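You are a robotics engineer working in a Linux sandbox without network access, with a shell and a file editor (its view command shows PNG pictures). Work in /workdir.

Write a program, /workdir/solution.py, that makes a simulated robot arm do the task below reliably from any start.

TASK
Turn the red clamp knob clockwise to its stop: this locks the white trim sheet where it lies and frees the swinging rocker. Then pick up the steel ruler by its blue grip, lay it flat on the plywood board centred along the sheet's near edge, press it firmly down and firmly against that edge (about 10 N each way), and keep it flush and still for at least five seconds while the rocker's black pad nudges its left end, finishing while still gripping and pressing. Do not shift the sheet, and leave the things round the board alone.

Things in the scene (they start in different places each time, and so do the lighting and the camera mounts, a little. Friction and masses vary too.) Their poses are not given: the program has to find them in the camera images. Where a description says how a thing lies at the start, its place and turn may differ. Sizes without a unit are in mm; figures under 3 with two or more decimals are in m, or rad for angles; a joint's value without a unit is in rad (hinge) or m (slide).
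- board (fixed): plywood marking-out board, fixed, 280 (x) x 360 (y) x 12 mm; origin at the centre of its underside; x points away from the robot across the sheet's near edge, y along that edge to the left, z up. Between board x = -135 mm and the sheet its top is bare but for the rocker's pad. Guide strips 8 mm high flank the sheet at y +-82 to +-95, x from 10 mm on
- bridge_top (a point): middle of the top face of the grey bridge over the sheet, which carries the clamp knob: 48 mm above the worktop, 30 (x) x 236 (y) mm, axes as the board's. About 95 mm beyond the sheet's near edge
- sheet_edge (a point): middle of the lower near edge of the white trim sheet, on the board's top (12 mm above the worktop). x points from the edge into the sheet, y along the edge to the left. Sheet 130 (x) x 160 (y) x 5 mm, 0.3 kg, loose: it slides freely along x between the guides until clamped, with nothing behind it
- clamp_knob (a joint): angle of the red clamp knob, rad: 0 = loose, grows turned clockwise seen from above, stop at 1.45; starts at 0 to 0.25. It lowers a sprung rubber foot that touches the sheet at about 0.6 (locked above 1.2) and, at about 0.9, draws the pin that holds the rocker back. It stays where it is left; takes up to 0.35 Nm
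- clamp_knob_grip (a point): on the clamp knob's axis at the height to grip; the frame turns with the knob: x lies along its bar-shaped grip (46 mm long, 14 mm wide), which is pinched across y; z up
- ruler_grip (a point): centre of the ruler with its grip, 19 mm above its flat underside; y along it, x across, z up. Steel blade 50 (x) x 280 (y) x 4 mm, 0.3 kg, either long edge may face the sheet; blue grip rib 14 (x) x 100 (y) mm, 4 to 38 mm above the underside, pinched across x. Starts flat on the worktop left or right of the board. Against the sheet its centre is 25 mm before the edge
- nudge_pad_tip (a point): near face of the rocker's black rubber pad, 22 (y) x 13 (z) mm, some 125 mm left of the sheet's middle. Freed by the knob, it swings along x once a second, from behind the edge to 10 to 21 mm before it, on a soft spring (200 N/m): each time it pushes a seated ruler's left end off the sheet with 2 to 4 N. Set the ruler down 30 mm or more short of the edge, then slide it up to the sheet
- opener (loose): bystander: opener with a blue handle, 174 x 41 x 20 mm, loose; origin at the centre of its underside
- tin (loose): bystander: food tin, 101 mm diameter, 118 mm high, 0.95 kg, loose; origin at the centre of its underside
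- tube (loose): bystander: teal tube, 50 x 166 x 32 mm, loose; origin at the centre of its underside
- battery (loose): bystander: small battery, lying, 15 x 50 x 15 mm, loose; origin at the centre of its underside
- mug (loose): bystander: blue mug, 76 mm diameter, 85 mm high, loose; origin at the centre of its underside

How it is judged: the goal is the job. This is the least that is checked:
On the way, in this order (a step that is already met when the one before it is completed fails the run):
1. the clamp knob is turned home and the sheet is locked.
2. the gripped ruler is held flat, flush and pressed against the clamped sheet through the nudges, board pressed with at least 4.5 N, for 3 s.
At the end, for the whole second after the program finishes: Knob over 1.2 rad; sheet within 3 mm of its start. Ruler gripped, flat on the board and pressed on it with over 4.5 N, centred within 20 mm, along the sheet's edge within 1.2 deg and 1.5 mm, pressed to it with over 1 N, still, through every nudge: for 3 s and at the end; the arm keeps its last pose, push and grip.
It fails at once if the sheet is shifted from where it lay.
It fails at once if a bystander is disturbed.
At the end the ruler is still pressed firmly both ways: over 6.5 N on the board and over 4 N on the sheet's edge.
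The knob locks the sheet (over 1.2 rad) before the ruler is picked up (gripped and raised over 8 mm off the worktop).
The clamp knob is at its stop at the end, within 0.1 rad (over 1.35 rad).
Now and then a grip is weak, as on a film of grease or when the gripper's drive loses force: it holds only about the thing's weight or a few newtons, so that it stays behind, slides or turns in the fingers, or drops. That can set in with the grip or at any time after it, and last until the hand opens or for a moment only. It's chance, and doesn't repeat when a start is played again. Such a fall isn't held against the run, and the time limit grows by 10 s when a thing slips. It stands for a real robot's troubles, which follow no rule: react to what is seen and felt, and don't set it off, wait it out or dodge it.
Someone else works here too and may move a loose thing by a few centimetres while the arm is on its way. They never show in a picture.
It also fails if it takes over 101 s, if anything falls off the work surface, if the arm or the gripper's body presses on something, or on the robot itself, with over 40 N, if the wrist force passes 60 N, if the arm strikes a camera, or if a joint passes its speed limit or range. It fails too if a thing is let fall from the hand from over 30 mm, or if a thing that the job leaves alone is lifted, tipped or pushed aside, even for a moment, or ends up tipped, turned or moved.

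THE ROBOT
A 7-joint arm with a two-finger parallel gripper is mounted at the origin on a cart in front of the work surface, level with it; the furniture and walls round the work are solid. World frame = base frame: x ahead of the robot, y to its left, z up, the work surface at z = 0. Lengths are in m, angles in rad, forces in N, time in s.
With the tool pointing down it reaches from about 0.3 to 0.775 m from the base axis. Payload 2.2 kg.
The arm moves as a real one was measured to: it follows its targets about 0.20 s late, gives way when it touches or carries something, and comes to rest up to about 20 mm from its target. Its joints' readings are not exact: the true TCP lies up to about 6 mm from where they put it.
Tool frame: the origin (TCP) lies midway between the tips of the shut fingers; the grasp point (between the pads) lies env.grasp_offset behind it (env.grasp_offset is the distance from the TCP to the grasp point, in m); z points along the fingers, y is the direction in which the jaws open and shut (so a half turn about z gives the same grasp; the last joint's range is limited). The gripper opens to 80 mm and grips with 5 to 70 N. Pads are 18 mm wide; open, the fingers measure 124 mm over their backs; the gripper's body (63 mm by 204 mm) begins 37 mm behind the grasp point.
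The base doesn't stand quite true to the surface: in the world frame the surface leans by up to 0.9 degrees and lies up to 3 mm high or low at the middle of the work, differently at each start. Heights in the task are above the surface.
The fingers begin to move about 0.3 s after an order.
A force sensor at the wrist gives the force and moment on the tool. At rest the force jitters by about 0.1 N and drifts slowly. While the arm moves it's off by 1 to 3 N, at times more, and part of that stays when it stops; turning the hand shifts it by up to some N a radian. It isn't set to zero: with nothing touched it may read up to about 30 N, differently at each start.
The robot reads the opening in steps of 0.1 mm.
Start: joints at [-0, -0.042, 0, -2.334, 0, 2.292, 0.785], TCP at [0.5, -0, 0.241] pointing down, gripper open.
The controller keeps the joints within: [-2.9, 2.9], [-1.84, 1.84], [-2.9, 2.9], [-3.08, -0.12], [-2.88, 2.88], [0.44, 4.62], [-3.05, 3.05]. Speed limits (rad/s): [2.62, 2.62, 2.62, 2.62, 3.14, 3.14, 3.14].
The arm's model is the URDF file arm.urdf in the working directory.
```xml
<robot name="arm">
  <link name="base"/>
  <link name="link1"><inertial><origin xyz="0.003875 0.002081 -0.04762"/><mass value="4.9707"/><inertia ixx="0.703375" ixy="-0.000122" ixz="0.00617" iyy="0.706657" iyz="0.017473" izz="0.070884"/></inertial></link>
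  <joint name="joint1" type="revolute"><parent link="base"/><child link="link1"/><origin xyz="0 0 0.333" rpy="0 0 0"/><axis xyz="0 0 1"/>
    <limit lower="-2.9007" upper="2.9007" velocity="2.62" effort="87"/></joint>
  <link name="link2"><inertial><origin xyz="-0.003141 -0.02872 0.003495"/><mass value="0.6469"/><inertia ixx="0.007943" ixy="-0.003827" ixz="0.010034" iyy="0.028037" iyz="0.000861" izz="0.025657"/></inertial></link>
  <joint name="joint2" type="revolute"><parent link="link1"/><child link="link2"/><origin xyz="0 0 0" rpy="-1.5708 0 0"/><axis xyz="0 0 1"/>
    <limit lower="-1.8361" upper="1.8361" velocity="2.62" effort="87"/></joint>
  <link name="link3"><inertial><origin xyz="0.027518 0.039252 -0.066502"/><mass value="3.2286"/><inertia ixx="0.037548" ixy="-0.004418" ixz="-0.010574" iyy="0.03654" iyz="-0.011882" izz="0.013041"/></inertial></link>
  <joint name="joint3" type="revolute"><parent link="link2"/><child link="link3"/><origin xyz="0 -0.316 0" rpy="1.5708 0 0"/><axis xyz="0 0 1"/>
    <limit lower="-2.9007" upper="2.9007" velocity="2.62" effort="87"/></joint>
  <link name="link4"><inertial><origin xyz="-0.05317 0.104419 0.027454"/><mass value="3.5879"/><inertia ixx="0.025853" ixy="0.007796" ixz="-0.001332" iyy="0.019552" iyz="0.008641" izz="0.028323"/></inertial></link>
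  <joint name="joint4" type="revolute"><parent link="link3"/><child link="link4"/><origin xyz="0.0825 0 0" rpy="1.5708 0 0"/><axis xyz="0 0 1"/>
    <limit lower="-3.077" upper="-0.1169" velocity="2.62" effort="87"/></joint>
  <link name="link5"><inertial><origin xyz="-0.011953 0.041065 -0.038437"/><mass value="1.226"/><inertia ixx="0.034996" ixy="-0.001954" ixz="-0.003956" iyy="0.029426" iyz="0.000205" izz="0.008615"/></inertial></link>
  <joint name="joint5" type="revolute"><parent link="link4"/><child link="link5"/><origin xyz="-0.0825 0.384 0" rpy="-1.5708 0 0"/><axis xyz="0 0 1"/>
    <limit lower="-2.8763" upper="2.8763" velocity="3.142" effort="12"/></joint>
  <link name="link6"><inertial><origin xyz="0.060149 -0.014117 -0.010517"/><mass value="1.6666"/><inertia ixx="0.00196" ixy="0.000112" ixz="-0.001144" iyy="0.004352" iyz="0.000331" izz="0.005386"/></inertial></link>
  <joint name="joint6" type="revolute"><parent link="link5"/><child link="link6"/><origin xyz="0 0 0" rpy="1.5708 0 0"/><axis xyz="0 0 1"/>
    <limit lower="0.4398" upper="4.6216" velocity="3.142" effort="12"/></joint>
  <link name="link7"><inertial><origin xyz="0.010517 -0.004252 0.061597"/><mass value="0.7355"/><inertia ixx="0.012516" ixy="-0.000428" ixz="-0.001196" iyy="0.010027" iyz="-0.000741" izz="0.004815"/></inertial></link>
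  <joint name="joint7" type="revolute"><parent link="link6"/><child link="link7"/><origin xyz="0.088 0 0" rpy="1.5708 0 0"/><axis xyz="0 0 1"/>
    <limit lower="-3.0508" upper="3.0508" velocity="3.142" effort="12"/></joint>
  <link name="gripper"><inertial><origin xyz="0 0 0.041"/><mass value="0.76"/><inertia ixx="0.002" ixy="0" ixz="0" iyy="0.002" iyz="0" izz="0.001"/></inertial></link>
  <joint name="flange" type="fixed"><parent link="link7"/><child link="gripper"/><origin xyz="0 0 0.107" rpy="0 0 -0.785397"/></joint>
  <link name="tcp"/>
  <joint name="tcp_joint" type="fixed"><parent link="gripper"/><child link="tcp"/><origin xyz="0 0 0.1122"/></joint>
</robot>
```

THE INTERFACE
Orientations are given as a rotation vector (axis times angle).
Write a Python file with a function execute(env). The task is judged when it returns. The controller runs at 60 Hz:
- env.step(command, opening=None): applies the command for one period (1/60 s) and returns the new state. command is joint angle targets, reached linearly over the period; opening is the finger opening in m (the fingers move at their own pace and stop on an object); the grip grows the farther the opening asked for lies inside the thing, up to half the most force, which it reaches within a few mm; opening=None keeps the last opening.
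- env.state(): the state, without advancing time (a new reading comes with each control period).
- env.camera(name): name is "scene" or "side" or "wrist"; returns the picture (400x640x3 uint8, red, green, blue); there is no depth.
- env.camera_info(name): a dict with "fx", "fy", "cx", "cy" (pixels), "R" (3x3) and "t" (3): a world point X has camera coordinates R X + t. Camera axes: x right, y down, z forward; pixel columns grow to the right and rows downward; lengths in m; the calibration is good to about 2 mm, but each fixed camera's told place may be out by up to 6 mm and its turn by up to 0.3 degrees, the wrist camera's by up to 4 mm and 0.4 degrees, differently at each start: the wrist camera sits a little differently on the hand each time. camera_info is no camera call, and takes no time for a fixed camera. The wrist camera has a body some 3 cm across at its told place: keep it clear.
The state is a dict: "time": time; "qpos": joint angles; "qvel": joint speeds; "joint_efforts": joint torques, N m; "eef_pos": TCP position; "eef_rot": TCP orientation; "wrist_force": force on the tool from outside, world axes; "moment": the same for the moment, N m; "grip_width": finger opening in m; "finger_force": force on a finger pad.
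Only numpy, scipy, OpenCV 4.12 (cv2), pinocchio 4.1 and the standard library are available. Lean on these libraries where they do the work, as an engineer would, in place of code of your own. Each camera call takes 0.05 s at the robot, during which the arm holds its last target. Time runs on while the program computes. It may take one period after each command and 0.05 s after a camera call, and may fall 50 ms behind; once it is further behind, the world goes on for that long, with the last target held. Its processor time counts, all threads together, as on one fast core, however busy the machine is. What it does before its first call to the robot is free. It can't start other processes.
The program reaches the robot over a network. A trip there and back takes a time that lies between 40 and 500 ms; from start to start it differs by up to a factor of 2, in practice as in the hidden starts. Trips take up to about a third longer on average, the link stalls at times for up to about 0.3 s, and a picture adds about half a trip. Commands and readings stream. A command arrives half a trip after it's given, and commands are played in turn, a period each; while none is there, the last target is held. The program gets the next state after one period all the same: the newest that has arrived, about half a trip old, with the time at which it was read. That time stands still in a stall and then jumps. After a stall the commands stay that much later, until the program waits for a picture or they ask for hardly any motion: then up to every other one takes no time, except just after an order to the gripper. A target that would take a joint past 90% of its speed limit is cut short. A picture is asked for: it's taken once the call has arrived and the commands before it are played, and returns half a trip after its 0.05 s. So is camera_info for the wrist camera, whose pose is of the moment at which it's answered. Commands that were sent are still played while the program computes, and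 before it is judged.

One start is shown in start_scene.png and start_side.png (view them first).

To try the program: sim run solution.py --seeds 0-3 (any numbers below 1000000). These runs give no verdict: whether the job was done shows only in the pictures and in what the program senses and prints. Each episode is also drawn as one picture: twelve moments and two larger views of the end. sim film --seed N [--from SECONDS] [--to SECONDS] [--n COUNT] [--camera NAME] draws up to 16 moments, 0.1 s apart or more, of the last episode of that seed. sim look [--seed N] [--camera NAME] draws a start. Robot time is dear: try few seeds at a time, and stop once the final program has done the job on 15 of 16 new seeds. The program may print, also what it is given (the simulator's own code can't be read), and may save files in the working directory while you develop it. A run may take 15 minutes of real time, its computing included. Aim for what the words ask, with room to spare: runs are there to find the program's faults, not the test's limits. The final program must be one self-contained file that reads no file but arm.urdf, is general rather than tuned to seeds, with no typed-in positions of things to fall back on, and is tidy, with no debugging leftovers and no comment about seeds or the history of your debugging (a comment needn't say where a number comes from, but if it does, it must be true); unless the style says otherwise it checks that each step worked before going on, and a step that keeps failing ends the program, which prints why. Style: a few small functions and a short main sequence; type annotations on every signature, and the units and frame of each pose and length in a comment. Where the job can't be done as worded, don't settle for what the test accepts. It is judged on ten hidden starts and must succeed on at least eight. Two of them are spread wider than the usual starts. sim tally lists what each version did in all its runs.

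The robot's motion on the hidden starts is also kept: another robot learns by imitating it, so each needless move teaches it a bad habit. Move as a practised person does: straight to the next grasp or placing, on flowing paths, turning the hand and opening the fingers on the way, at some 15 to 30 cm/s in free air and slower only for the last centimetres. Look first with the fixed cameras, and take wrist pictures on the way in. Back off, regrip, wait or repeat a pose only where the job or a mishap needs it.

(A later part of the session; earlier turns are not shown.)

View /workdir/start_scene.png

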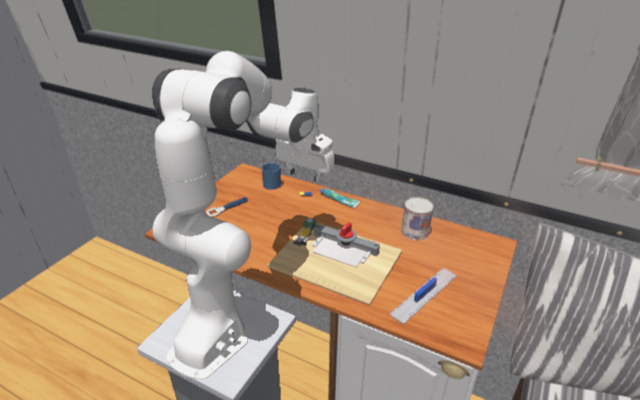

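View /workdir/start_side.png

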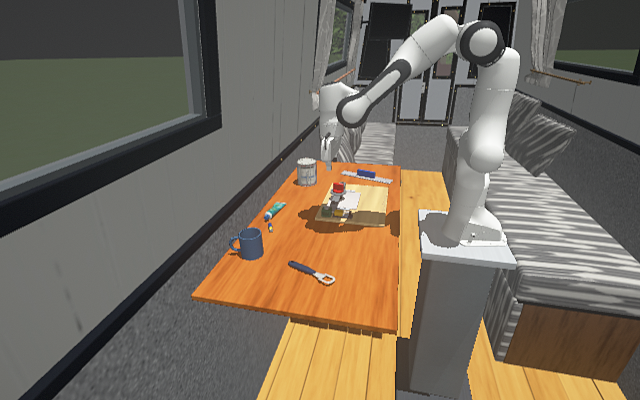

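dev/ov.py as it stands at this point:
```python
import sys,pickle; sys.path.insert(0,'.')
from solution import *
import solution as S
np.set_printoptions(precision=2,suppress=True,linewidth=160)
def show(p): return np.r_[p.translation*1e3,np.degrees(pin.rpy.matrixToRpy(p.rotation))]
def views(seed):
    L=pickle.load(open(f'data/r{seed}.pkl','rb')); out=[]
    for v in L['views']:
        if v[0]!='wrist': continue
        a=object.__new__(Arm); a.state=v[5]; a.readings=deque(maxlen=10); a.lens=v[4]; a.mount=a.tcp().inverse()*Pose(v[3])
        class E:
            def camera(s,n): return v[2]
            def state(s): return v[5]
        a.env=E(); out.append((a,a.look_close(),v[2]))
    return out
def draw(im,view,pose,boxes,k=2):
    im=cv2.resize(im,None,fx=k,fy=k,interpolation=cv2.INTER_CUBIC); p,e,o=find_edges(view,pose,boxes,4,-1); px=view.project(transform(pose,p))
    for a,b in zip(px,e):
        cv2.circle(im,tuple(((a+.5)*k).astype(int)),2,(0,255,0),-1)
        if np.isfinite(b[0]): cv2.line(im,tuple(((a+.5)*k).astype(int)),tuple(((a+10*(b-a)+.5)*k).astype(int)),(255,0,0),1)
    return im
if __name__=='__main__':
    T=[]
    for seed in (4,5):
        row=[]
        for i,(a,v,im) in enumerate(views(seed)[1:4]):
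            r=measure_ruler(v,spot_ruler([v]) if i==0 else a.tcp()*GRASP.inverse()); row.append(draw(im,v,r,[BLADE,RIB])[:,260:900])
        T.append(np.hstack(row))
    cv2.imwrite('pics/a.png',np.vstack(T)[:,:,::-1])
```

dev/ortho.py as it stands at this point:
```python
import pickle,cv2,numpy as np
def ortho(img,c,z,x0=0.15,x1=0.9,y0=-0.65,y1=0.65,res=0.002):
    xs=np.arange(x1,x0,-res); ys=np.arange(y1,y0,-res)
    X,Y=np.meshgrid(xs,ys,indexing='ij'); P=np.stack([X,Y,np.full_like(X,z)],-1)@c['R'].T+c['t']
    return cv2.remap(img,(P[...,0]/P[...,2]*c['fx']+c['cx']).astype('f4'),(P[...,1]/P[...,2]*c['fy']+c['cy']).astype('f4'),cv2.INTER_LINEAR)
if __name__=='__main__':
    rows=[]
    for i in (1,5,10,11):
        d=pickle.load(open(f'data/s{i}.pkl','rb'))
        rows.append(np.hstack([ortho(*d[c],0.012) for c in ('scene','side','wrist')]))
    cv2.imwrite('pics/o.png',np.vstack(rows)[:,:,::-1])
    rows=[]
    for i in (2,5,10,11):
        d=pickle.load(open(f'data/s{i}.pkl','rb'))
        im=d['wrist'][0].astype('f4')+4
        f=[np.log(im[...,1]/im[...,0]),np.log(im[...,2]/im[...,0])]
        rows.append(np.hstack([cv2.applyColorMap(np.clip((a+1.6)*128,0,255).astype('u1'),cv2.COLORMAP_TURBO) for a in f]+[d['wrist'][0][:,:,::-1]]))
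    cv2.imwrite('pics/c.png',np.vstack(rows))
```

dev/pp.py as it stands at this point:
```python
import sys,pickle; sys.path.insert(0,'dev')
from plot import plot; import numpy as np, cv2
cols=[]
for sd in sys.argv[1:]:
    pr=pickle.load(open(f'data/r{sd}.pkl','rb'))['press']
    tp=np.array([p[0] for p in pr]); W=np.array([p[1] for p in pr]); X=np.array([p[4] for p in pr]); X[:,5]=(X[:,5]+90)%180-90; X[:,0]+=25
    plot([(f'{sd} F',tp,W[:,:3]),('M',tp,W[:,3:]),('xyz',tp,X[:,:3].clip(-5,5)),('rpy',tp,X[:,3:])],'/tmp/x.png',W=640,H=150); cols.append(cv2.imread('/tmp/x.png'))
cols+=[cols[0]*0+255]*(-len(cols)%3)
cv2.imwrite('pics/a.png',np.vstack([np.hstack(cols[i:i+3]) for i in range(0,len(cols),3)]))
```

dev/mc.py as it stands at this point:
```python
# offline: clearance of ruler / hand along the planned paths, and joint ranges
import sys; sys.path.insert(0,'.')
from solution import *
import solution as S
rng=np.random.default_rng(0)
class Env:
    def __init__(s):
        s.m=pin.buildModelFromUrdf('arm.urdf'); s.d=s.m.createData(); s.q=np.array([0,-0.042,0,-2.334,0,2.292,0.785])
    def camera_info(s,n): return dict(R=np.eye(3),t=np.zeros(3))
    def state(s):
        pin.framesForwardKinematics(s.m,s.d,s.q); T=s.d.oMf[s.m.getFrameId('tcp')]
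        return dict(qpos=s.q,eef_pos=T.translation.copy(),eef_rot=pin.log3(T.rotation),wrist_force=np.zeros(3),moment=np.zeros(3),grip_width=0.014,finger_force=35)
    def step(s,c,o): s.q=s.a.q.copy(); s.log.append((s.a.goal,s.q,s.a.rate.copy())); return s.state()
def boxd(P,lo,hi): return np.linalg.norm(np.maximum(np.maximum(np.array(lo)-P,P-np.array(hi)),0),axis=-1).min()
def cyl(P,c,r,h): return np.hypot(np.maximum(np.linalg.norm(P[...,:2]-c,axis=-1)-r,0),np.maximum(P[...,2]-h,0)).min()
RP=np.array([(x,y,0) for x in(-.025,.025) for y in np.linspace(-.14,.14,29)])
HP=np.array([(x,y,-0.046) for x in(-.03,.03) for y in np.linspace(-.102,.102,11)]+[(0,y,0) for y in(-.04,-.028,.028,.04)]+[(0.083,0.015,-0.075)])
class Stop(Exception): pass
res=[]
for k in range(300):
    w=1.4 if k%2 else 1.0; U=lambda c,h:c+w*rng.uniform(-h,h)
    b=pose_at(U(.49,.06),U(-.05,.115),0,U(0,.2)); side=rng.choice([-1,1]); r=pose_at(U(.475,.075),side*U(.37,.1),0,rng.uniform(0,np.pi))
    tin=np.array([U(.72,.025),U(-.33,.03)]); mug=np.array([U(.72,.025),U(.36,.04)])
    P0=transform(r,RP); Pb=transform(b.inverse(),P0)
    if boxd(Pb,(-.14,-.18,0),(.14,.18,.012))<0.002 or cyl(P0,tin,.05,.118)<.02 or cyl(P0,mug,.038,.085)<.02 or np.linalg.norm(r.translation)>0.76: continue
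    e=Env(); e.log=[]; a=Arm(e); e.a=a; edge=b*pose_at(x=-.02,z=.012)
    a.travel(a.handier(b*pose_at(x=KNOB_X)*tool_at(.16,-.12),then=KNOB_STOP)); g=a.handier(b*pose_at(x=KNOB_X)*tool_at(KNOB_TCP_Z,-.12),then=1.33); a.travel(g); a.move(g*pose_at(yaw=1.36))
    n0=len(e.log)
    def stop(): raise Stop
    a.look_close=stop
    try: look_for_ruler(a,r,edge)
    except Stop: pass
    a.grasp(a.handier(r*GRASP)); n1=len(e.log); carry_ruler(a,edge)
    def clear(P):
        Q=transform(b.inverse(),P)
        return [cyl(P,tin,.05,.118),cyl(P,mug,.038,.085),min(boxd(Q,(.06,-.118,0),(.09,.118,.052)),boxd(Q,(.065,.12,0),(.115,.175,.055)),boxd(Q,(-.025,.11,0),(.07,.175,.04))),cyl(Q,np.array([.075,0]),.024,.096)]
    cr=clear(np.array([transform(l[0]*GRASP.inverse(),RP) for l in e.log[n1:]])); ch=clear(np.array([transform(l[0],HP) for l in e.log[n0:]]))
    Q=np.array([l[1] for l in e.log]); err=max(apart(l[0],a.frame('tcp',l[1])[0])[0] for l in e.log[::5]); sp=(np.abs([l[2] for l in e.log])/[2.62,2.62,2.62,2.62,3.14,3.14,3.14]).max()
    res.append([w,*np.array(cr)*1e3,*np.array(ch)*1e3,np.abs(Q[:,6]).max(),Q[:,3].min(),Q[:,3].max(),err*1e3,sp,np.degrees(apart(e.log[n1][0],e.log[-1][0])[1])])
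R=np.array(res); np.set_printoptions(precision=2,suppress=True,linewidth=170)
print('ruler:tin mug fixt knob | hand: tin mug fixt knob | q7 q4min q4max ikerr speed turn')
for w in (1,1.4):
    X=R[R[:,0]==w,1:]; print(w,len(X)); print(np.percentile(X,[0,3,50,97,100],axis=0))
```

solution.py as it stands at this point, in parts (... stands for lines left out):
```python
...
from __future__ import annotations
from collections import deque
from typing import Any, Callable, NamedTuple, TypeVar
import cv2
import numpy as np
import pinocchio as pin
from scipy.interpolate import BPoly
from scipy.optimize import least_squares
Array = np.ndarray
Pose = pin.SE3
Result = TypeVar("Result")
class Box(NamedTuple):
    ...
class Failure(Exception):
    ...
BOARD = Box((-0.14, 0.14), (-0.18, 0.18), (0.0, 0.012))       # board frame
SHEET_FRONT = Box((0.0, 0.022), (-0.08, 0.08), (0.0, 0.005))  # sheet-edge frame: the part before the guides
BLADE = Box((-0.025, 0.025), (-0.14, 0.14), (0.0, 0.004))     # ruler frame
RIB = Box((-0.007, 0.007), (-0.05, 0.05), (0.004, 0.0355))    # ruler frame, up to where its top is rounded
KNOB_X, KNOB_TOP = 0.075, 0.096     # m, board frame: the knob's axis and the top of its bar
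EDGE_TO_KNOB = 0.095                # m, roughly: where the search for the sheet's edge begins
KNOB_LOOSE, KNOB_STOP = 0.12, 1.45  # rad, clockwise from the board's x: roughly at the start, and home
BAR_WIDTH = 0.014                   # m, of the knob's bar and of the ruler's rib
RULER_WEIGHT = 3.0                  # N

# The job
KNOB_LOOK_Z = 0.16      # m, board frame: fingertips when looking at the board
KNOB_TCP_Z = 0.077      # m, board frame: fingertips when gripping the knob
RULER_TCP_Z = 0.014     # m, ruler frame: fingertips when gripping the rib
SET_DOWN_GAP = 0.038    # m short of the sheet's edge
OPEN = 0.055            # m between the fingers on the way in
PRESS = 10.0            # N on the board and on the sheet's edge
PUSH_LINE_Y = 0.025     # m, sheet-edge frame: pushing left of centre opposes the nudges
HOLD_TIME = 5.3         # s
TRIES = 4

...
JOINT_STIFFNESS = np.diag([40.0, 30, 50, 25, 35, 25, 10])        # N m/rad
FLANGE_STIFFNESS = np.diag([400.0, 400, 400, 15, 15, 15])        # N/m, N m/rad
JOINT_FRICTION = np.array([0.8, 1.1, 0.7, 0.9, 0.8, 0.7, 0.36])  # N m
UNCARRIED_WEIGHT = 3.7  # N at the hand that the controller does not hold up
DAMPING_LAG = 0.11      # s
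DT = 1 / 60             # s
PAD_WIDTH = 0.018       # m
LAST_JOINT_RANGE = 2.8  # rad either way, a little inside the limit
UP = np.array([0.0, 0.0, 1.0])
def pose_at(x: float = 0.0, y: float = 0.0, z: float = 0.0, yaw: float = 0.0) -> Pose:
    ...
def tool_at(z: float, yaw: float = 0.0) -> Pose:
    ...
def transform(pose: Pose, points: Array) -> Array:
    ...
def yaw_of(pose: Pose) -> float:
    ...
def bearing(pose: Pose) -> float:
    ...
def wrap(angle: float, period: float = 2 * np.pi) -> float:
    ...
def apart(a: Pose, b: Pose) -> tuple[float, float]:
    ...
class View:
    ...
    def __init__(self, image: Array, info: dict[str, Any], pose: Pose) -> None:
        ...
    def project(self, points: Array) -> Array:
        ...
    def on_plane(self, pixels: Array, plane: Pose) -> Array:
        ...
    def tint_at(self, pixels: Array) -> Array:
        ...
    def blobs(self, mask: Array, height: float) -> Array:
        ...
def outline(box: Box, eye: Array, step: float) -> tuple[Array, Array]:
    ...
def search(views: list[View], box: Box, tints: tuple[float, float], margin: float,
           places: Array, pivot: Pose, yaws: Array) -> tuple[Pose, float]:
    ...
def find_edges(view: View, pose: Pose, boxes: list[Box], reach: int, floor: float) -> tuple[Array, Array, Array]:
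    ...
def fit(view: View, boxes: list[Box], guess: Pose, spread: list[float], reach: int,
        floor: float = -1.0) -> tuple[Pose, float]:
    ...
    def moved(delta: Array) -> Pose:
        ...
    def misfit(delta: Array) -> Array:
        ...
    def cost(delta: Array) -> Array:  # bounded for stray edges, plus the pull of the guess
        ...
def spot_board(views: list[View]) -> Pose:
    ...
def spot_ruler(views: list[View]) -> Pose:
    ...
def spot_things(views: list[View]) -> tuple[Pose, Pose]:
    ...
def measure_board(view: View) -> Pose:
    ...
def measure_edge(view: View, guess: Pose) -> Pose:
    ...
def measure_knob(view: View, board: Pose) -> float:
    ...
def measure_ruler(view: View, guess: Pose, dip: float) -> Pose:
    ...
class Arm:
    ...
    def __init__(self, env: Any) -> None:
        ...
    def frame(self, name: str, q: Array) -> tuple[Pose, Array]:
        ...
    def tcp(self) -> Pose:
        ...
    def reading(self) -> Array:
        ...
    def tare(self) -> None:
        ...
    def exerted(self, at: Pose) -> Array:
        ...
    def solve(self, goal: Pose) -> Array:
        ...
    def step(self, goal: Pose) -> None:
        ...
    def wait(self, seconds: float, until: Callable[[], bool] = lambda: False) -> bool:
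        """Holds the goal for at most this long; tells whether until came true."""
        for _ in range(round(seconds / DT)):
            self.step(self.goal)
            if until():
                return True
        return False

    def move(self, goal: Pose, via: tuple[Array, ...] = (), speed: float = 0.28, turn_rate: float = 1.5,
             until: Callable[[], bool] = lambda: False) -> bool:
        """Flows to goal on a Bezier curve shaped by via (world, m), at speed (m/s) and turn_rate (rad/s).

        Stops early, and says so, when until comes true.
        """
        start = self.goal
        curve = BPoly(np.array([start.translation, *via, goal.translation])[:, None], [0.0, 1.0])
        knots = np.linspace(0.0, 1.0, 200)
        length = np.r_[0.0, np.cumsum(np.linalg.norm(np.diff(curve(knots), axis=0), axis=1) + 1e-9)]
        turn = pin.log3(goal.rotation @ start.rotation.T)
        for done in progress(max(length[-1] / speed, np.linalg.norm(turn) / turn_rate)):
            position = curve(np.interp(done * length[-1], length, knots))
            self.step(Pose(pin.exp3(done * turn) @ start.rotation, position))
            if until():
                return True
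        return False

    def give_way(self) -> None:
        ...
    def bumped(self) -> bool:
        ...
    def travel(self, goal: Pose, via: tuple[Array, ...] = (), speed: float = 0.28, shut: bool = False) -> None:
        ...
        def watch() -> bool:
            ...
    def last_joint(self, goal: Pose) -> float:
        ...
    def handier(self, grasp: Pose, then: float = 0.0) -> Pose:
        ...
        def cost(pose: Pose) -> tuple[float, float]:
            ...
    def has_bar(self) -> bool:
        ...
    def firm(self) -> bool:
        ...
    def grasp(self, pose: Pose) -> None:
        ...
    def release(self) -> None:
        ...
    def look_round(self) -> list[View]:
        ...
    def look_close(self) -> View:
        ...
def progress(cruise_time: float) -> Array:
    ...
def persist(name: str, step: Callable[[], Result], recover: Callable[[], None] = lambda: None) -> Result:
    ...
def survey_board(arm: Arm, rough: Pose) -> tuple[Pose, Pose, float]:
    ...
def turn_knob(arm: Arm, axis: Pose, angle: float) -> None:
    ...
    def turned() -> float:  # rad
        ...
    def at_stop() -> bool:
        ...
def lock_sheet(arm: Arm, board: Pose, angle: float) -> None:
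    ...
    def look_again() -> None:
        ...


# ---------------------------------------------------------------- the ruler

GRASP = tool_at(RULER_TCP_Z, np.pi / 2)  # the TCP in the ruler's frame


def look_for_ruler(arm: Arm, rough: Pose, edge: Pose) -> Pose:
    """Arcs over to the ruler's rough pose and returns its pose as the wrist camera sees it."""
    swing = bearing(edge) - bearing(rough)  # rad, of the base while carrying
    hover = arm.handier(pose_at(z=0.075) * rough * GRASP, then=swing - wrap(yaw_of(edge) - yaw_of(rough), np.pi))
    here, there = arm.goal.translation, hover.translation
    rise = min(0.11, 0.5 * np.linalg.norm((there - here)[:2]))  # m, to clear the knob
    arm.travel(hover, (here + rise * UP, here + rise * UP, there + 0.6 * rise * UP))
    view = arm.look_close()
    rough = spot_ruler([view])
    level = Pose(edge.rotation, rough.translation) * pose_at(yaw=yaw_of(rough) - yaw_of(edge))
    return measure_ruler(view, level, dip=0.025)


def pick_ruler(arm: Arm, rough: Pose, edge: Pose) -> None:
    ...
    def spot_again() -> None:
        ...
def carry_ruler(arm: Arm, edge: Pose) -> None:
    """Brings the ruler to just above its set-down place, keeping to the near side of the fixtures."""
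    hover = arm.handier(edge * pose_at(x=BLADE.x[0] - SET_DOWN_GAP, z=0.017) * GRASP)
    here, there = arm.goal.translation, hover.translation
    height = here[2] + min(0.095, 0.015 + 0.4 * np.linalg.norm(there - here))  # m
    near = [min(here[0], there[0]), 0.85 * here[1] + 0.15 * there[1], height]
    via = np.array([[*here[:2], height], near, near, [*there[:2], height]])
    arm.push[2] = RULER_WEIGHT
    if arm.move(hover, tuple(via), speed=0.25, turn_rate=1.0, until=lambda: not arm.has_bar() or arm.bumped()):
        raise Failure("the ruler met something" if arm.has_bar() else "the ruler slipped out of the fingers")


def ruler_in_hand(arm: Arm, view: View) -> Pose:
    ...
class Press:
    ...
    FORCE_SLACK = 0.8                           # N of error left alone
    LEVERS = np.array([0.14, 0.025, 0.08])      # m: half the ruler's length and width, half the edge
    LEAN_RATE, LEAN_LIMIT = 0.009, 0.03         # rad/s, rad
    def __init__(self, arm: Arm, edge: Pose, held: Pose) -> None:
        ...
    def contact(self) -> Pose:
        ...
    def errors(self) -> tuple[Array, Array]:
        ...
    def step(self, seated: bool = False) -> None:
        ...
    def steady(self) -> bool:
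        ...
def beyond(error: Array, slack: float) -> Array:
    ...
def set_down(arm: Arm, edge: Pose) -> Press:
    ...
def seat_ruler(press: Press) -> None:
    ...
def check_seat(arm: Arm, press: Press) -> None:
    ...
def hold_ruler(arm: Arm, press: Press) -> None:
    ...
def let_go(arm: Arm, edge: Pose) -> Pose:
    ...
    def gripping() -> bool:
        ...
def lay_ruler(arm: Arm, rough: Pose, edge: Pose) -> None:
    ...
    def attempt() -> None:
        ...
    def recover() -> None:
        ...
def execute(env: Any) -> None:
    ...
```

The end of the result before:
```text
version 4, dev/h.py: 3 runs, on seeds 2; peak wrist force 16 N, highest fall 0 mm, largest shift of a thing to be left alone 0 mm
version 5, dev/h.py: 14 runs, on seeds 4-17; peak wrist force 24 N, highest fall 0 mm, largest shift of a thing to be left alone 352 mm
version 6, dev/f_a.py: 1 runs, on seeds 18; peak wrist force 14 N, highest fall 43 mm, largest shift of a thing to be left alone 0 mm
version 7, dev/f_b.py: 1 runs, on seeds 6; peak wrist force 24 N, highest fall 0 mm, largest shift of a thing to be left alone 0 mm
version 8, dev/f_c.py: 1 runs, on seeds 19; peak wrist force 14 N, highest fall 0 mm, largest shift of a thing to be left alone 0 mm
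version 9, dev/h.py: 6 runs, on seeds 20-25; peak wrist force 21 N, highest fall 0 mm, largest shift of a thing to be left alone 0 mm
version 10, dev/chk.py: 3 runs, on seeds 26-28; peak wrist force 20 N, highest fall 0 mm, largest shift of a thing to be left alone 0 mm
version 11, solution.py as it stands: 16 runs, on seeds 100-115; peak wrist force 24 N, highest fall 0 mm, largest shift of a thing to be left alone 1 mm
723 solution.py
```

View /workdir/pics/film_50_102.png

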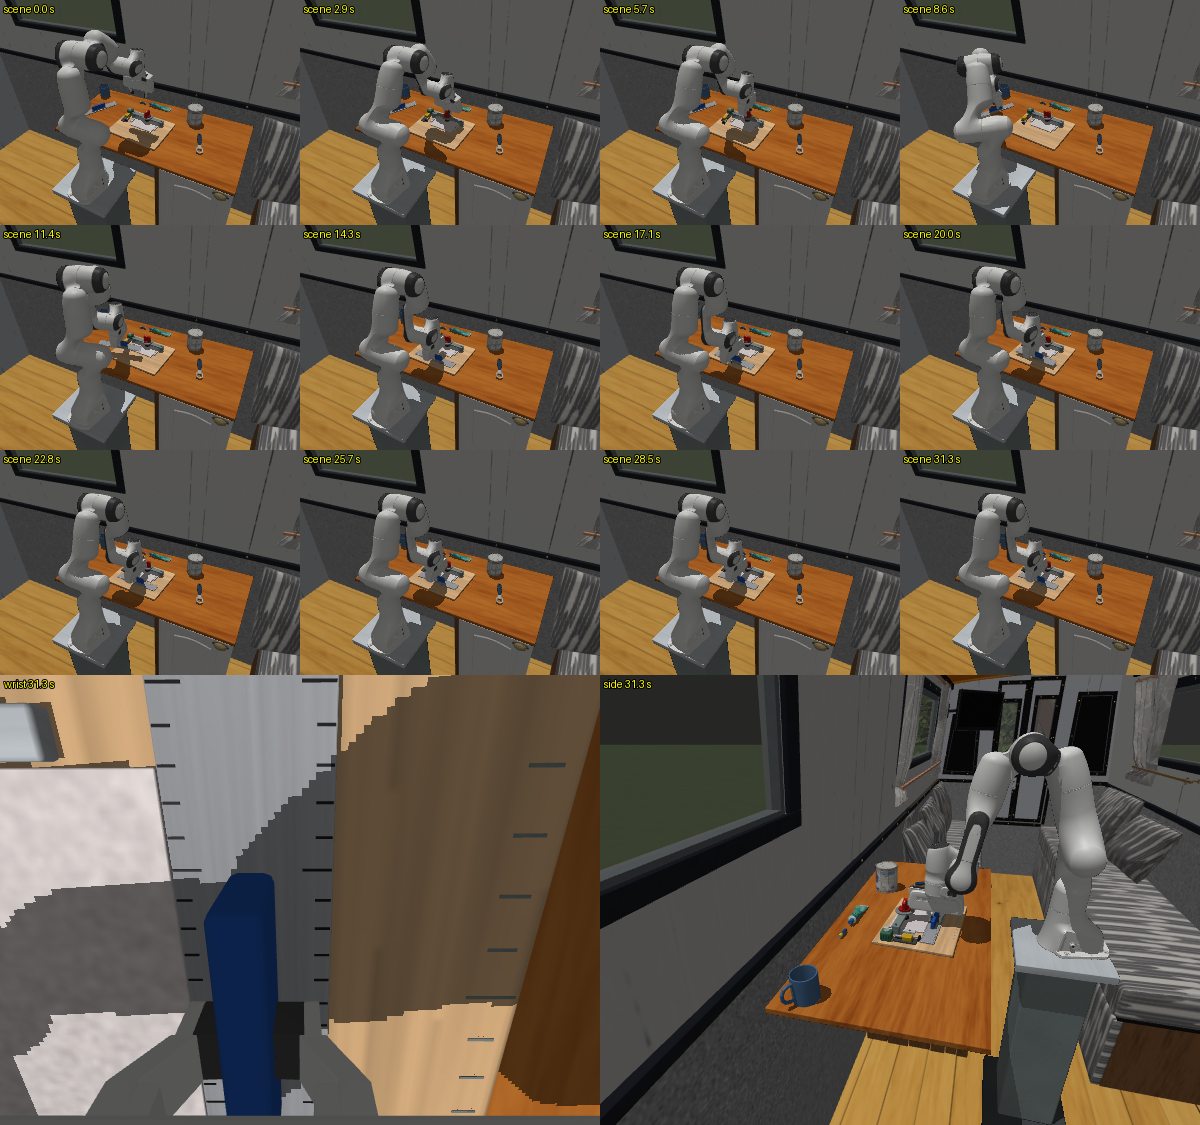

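```bash
cd /workdir; sim tally; ls pics | grep film | tr '\n' ' '; python - <<'E'
import cv2,glob,numpy as np,pickle
T=[]
for s in range(4,18):
    f=[x for x in sorted(glob.glob(f'pics/film_*_{s}.png')) if int(x.split('_')[1])<31][-1]
    im=cv2.imread(f)[675:,600:]; im=cv2.resize(im[150:380,130:430],(300,230))
    st=pickle.load(open(f'data/r{s}.pkl','rb'))['views'][1][2][:,:,::-1]; st=cv2.resize(st[133:338,187:454],(300,230))
    t=np.hstack([st,im]); cv2.putText(t,str(s),(5,25),0,.9,(0,0,255),2); T.append(t)
T.append(T[0]*0)
cv2.imwrite('pics/a.png',np.vstack([np.hstack(T[i:i+3]) for i in range(0,15,3)]))
E
```

View /workdir/pics/a.png

```text
version 1, dev/probe0.py: 4 runs, on seeds 0-3; peak wrist force 0 N, highest fall 0 mm, largest shift of a thing to be left alone 0 mm
version 2, dev/probe0.py: 8 runs, on seeds 4-11; peak wrist force 0 N, highest fall 0 mm, largest shift of a thing to be left alone 1 mm
version 3, dev/probe1.py: 1 runs, on seeds 2; peak wrist force 25 N, highest fall 0 mm, largest shift of a thing to be left alone 0 mm
version 4, dev/h.py: 3 runs, on seeds 2; peak wrist force 16 N, highest fall 0 mm, largest shift of a thing to be left alone 0 mm
version 5, dev/h.py: 14 runs, on seeds 4-17; peak wrist force 24 N, highest fall 0 mm, largest shift of a thing to be left alone 352 mm
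version 6, dev/f_a.py: 1 runs, on seeds 18; peak wrist force 14 N, highest fall 43 mm, largest shift of a thing to be left alone 0 mm
version 7, dev/f_b.py: 1 runs, on seeds 6; peak wrist force 24 N, highest fall 0 mm, largest shift of a thing to be left alone 0 mm
version 8, dev/f_c.py: 1 runs, on seeds 19; peak wrist force 14 N, highest fall 0 mm, largest shift of a thing to be left alone 0 mm
version 9, dev/h.py: 6 runs, on seeds 20-25; peak wrist force 21 N, highest fall 0 mm, largest shift of a thing to be left alone 0 mm
version 10, dev/chk.py: 3 runs, on seeds 26-28; peak wrist force 20 N, highest fall 0 mm, largest shift of a thing to be left alone 0 mm
version 11, solution.py as it stands: 16 runs, on seeds 100-115; peak wrist force 24 N, highest fall 0 mm, largest shift of a thing to be left alone 1 mm
film_13_2.png film_14_2.png film_15_2.png film_16_2.png film_20_4.png film_20_5.png film_20_6.png film_20_7.png film_24_10.png film_24_11.png film_24_8.png film_24_9.png film_30_12.png film_30_13.png film_30_14.png film_30_15.png film_30_16.png film_30_17.png film_31_18.png film_32_6.png film_33_19.png film_39_20.png film_39_21.png film_39_22.png film_39_23.png film_39_24.png film_39_25.png film_42_26.png film_42_27.png film_42_28.png film_50_100.png film_50_101.png film_50_102.png film_50_103.png film_50_104.png film_50_105.png film_50_106.png film_50_107.png film_58_108.png film_58_109.png film_58_110.png film_58_111.png film_58_112.png film_58_113.png film_58_114.png film_58_115.png
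```

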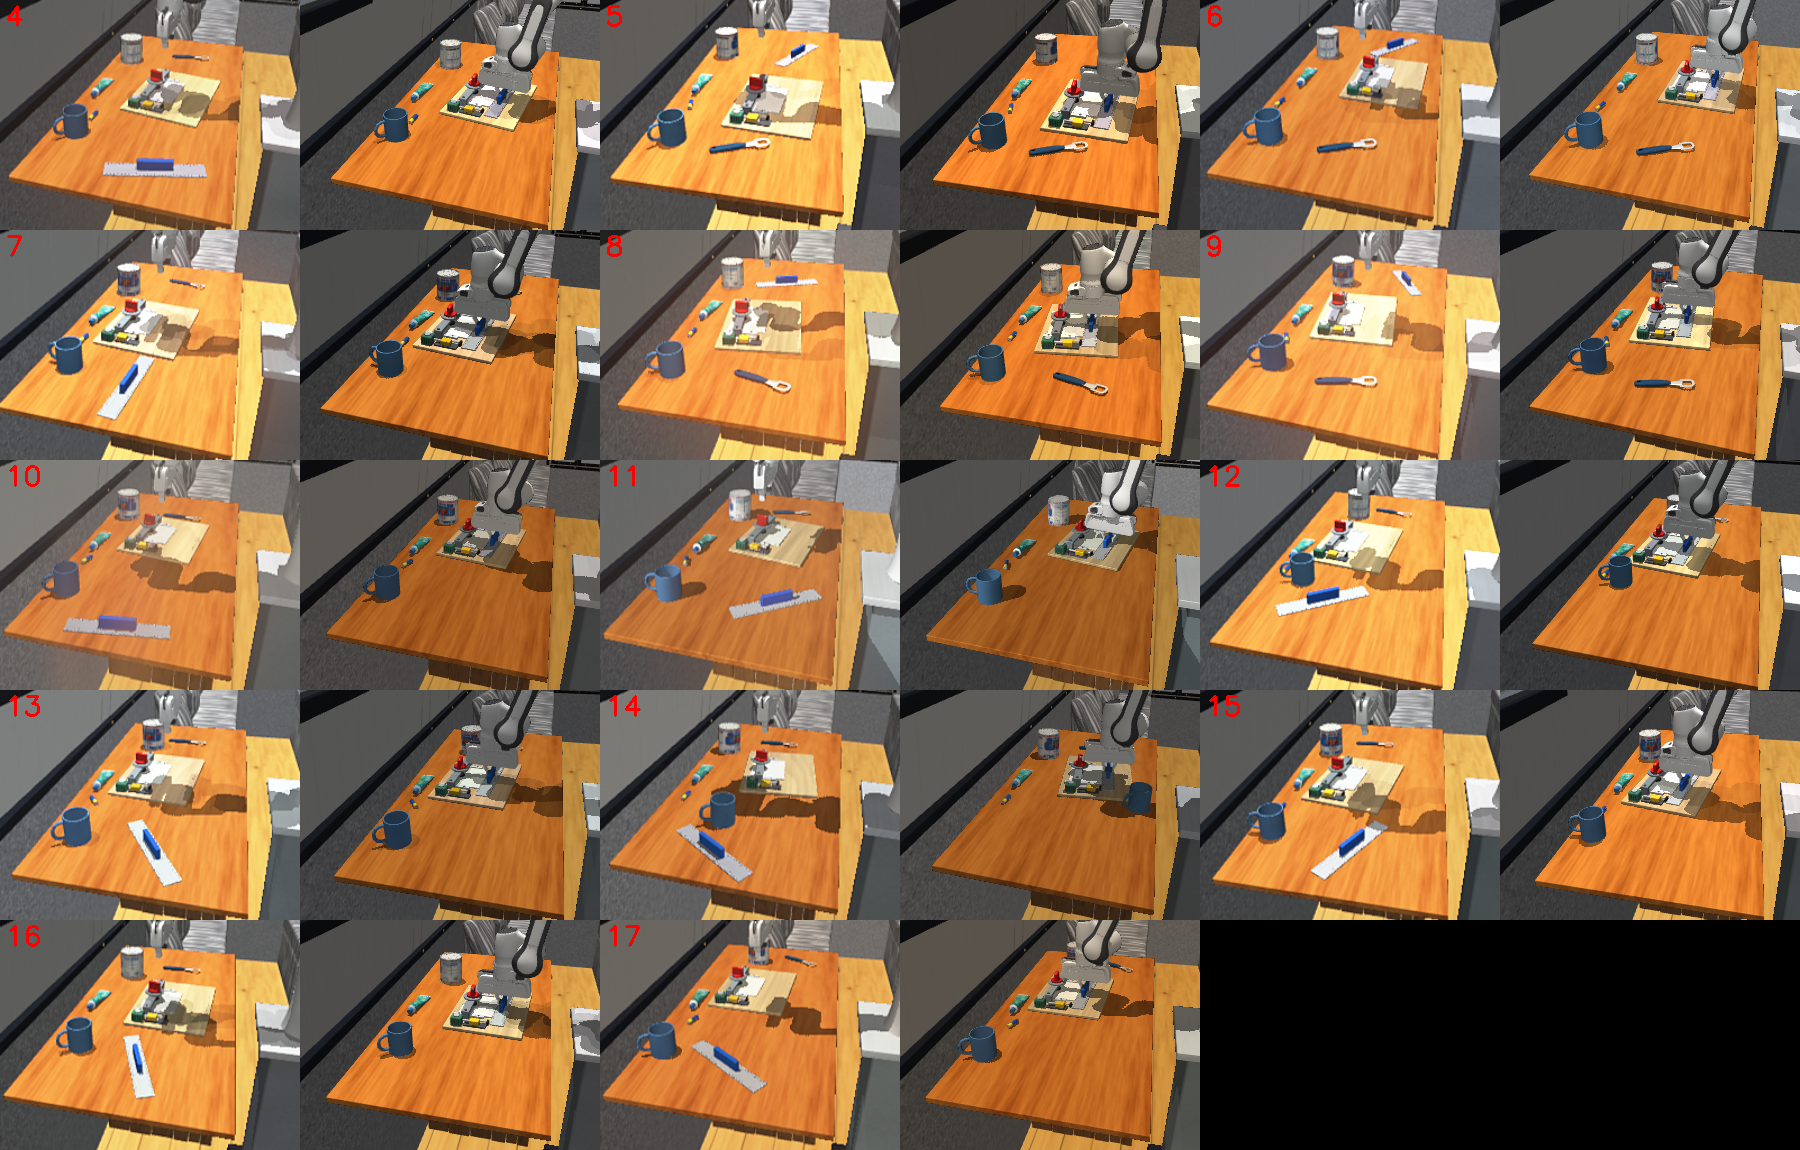

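```bash
cd /workdir; cp solution.py dev/solution_v11.py; python - <<'E'
s=open('solution.py').read()
def rep(a,b):
    global s
    assert s.count(a)==1,a
    s=s.replace(a,b)
a=s.index('        """Flows to goal on a Bezier'); b=s.index("            if until():\n                return True\n        return False\n\n    def give_way")
s=s[:a]+'''        """Flows to goal on a Bezier curve shaped by via (world, m), at up to speed (m/s) and turn_rate (rad/s).

        The hand turns as it moves across, not as it rises or sinks. Stops early, and says so, when until comes true.
        """
        start = self.goal
        turn = pin.log3(goal.rotation @ start.rotation.T)
        points = np.array([start.translation, *via, goal.translation])
        across = np.r_[0.0, np.cumsum(np.linalg.norm(np.diff(points[:, :2], axis=0), axis=1) + 1e-6)]  # m
        curve = BPoly(np.c_[points, np.outer(across / across[-1], turn)][:, None], [0.0, 1.0])
        knots = np.linspace(0.0, 1.0, 200)
        shifts, turns = (np.linalg.norm(part, axis=1) for part in np.hsplit(np.diff(curve(knots), axis=0), 2))
        times = np.r_[0.0, np.cumsum(np.maximum(shifts / speed, turns / turn_rate) + 1e-9)]  # s, at full speed
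        for done in progress(times[-1]):
            position, turned = np.split(curve(np.interp(done * times[-1], times, knots)), 2)
            self.step(Pose(pin.exp3(turned) @ start.rotation, position))
'''+s[b:]
rep('''    here, there = arm.goal.translation, hover.translation
    rise = min(0.11, 0.5 * np.linalg.norm((there - here)[:2]))  # m, to clear the knob
    arm.travel(hover, (here + rise * UP, here + rise * UP, there + 0.6 * rise * UP))
''','''    here, there = overhead(arm.goal, hover)
    arm.travel(hover, (here, here, there))
''')
rep('''def look_for_ruler(''','''def overhead(start: Pose, goal: Pose) -> tuple[Array, Array]:
    """The points (m) above two TCP poses between which to cross: over every bystander, unless it is a short hop."""
    here, there = start.translation, goal.translation
    height = min(CROSSING_Z, max(here[2], there[2]) + 0.6 * np.linalg.norm((there - here)[:2]))
    return np.r_[here[:2], height], np.r_[there[:2], height]


def look_for_ruler(''')
a=s.index('    """Brings the ruler to just above'); b=s.index('        raise Failure("the ruler met something"')
s=s[:a]+'''    """Lifts the ruler clear of its neighbours and brings it to just above its set-down place."""
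    hover = arm.handier(edge * pose_at(x=BLADE.x[0] - SET_DOWN_GAP, z=0.017) * GRASP)
    here, there = overhead(arm.goal, hover)
    near = np.r_[min(here[0], there[0]), (0.7 * here + 0.3 * there)[1:]]  # m: keeps to the fixtures' near side
    arm.push[2] = RULER_WEIGHT
    if arm.move(hover, (here, here, here, here, near, there, there), turn_rate=1.2,
                until=lambda: not arm.has_bar() or arm.bumped()):
'''+s[b:]
rep("SET_DOWN_GAP = ","CROSSING_Z = 0.175      # m, world: fingertips when crossing the table, a ruler in them clear of the tall tin\nSET_DOWN_GAP = ")
open('solution.py','w').write(s)
s=open('dev/mc.py').read()
rep("r=pose_at(U(.475,.075),side*U(.37,.1)","r=pose_at(U(.49,.09),side*U(.36,.11)")
rep("tin=np.array([U(.72,.025),U(-.33,.03)]); mug=np.array([U(.72,.025),U(.36,.04)])","tin=np.array([rng.uniform(.4,.72),side*rng.uniform(.05,.4)]); mug=np.array([rng.uniform(.4,.72),side*rng.uniform(.05,.4)])")
rep("    e=Env()","    if any(boxd(b.actInv(np.r_[c,0])[None],(-.14,-.18,0),(.14,.18,.012))<rad+.015 or np.linalg.norm(c-r.translation[:2])<rad+.115 for c,rad in((tin,.05),(mug,.038))): continue\n    e=Env()")
rep("range(300)","range(5000)")
open('dev/mc.py','w').write(s)
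E
OMP_NUM_THREADS=1 python dev/mc.py
```

```text
ruler:tin mug fixt knob | hand: tin mug fixt knob | q7 q4min q4max ikerr speed turn
1 160
[[ 20.93  20.06  28.08  56.17   5.    14.3   28.13   3.89   1.88  -2.89  -2.33   0.     0.48   0.07]
 [ 23.84  37.67  32.99  63.01  18.43  22.48  28.13   3.91   1.92  -2.87  -2.21   0.     0.48   1.68]
 [ 78.22  90.19  33.   107.6   54.42  78.19  28.13   3.97   2.25  -2.7   -1.89   0.     0.48  47.04]
 [203.86 211.11  33.   109.   126.68 136.52  28.13   4.     2.72  -2.52  -1.39   0.     0.57  87.81]
 [236.55 225.52  33.   109.   205.58 165.34  28.13   4.     2.96  -2.48  -1.28   0.     0.63  89.59]]
1.4 267
[[ 16.42  20.65  25.7   48.38   5.    16.37  21.     3.85   1.68  -2.96  -2.33   0.     0.48   0.35]
 [ 21.8   35.82  32.99  55.71  19.54  37.01  28.13   3.88   1.78  -2.94  -2.26   0.     0.48   2.97]
 [ 74.76  90.86  33.   107.37  59.34  84.63  28.13   3.96   2.25  -2.73  -1.85   0.     0.48  40.75]
 [225.39 236.    33.   109.   146.39 171.97  28.13   4.     2.96  -2.47  -1.28   0.     0.57  88.04]
 [275.05 298.34  33.   109.   211.54 209.11  28.13   4.     2.99  -2.4   -1.15   0.     0.66 165.87]]
```

```bash
cd /workdir; sim run solution.py --seeds 12-14 2>&1 | grep -v -e printed; sim tally solution.py | tail -1; sim film --seed 14 --from 5.5 --to 14 --n 12 --camera side
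```

```text
seed 12: ran (24.19 s, 0.11 s of it while the program computed)
  peaks (forces smoothed over 0.04 s; joint_speed as a share of its limit): {'wrist_N': 20.45, 'joint_speed': 0.41}
    done: the sheet is locked and the ruler is held along its edge
seed 13: ran (24.19 s, 0.13 s of it while the program computed)
  peaks (forces smoothed over 0.04 s; joint_speed as a share of its limit): {'wrist_N': 20.42, 'joint_speed': 0.41}; upsets: ['ruler was moved 32 mm at 6.9 s']
    done: the sheet is locked and the ruler is held along its edge
seed 14: ran (24.07 s, 0.05 s of it while the program computed)
  peaks (forces smoothed over 0.04 s; joint_speed as a share of its limit): {'wrist_N': 18.48, 'joint_speed': 0.42}
    done: the sheet is locked and the ruler is held along its edge
seed 12 drawn, picture: /workdir/pics/film_61_12.png
seed 13 drawn, picture: /workdir/pics/film_61_13.png
seed 14 drawn, picture: /workdir/pics/film_61_14.png
3 run
version 12, solution.py as it stands: 3 runs, on seeds 12-14; peak wrist force 20 N, highest fall 0 mm, largest shift of a thing to be left alone 9 mm
picture: /workdir/pics/part_0_14.png
```

View /workdir/pics/part_0_14.png

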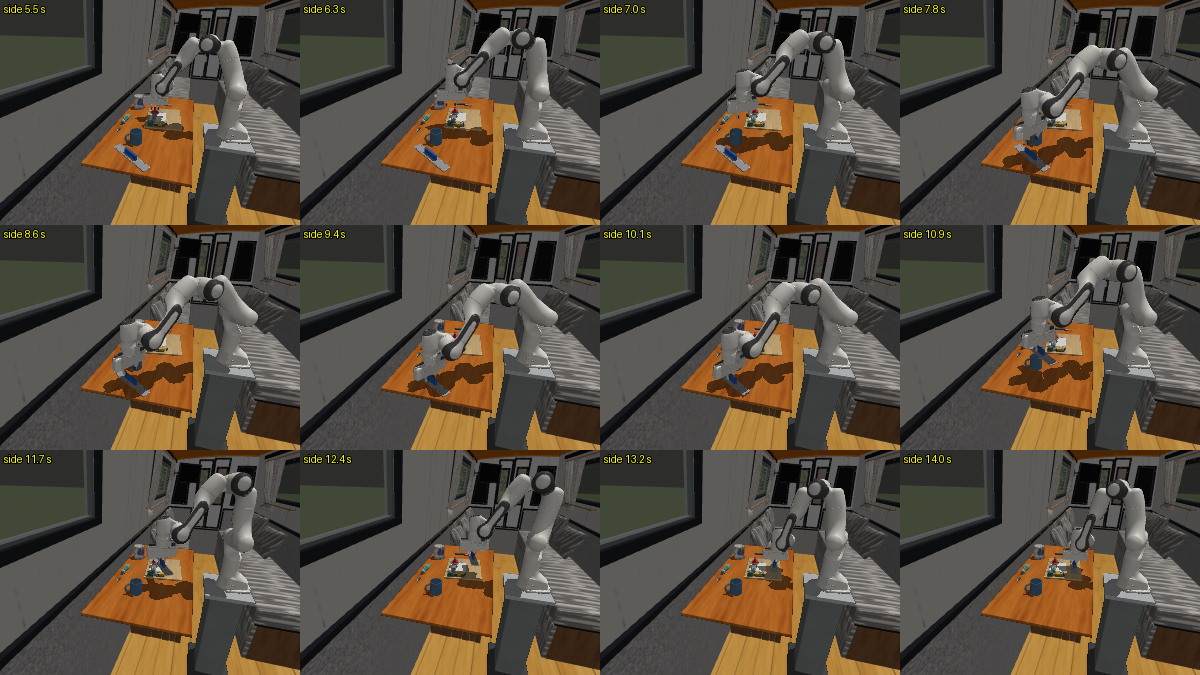

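```bash
cd /workdir; sim film --seed 12 --from 8.2 --to 11.2 --n 8 --camera wrist; cat > dev/t7.py <<'E'
import sys; sys.path.insert(0,'dev')
from ov import *
from ortho import ortho
L=pickle.load(open('data/r12.pkl','rb')); vs=views(12)
a=np.hstack([v[2] for v in vs[1:3]]+[cv2.resize(L['views'][1][2][150:300,200:440],(640,400),interpolation=cv2.INTER_CUBIC)])
b=np.hstack([ortho(v[2],v[4],z,0.4,0.85,-0.05,0.43,0.001) for z in (0,.085) for v in L['views'][:2]])
cv2.imwrite('pics/a.png',np.vstack([a,b[:,:1920]])[:,:,::-1])
E
python dev/t7.py
```

View /workdir/pics/a.png

```text
picture: /workdir/pics/part_1_12.png
```

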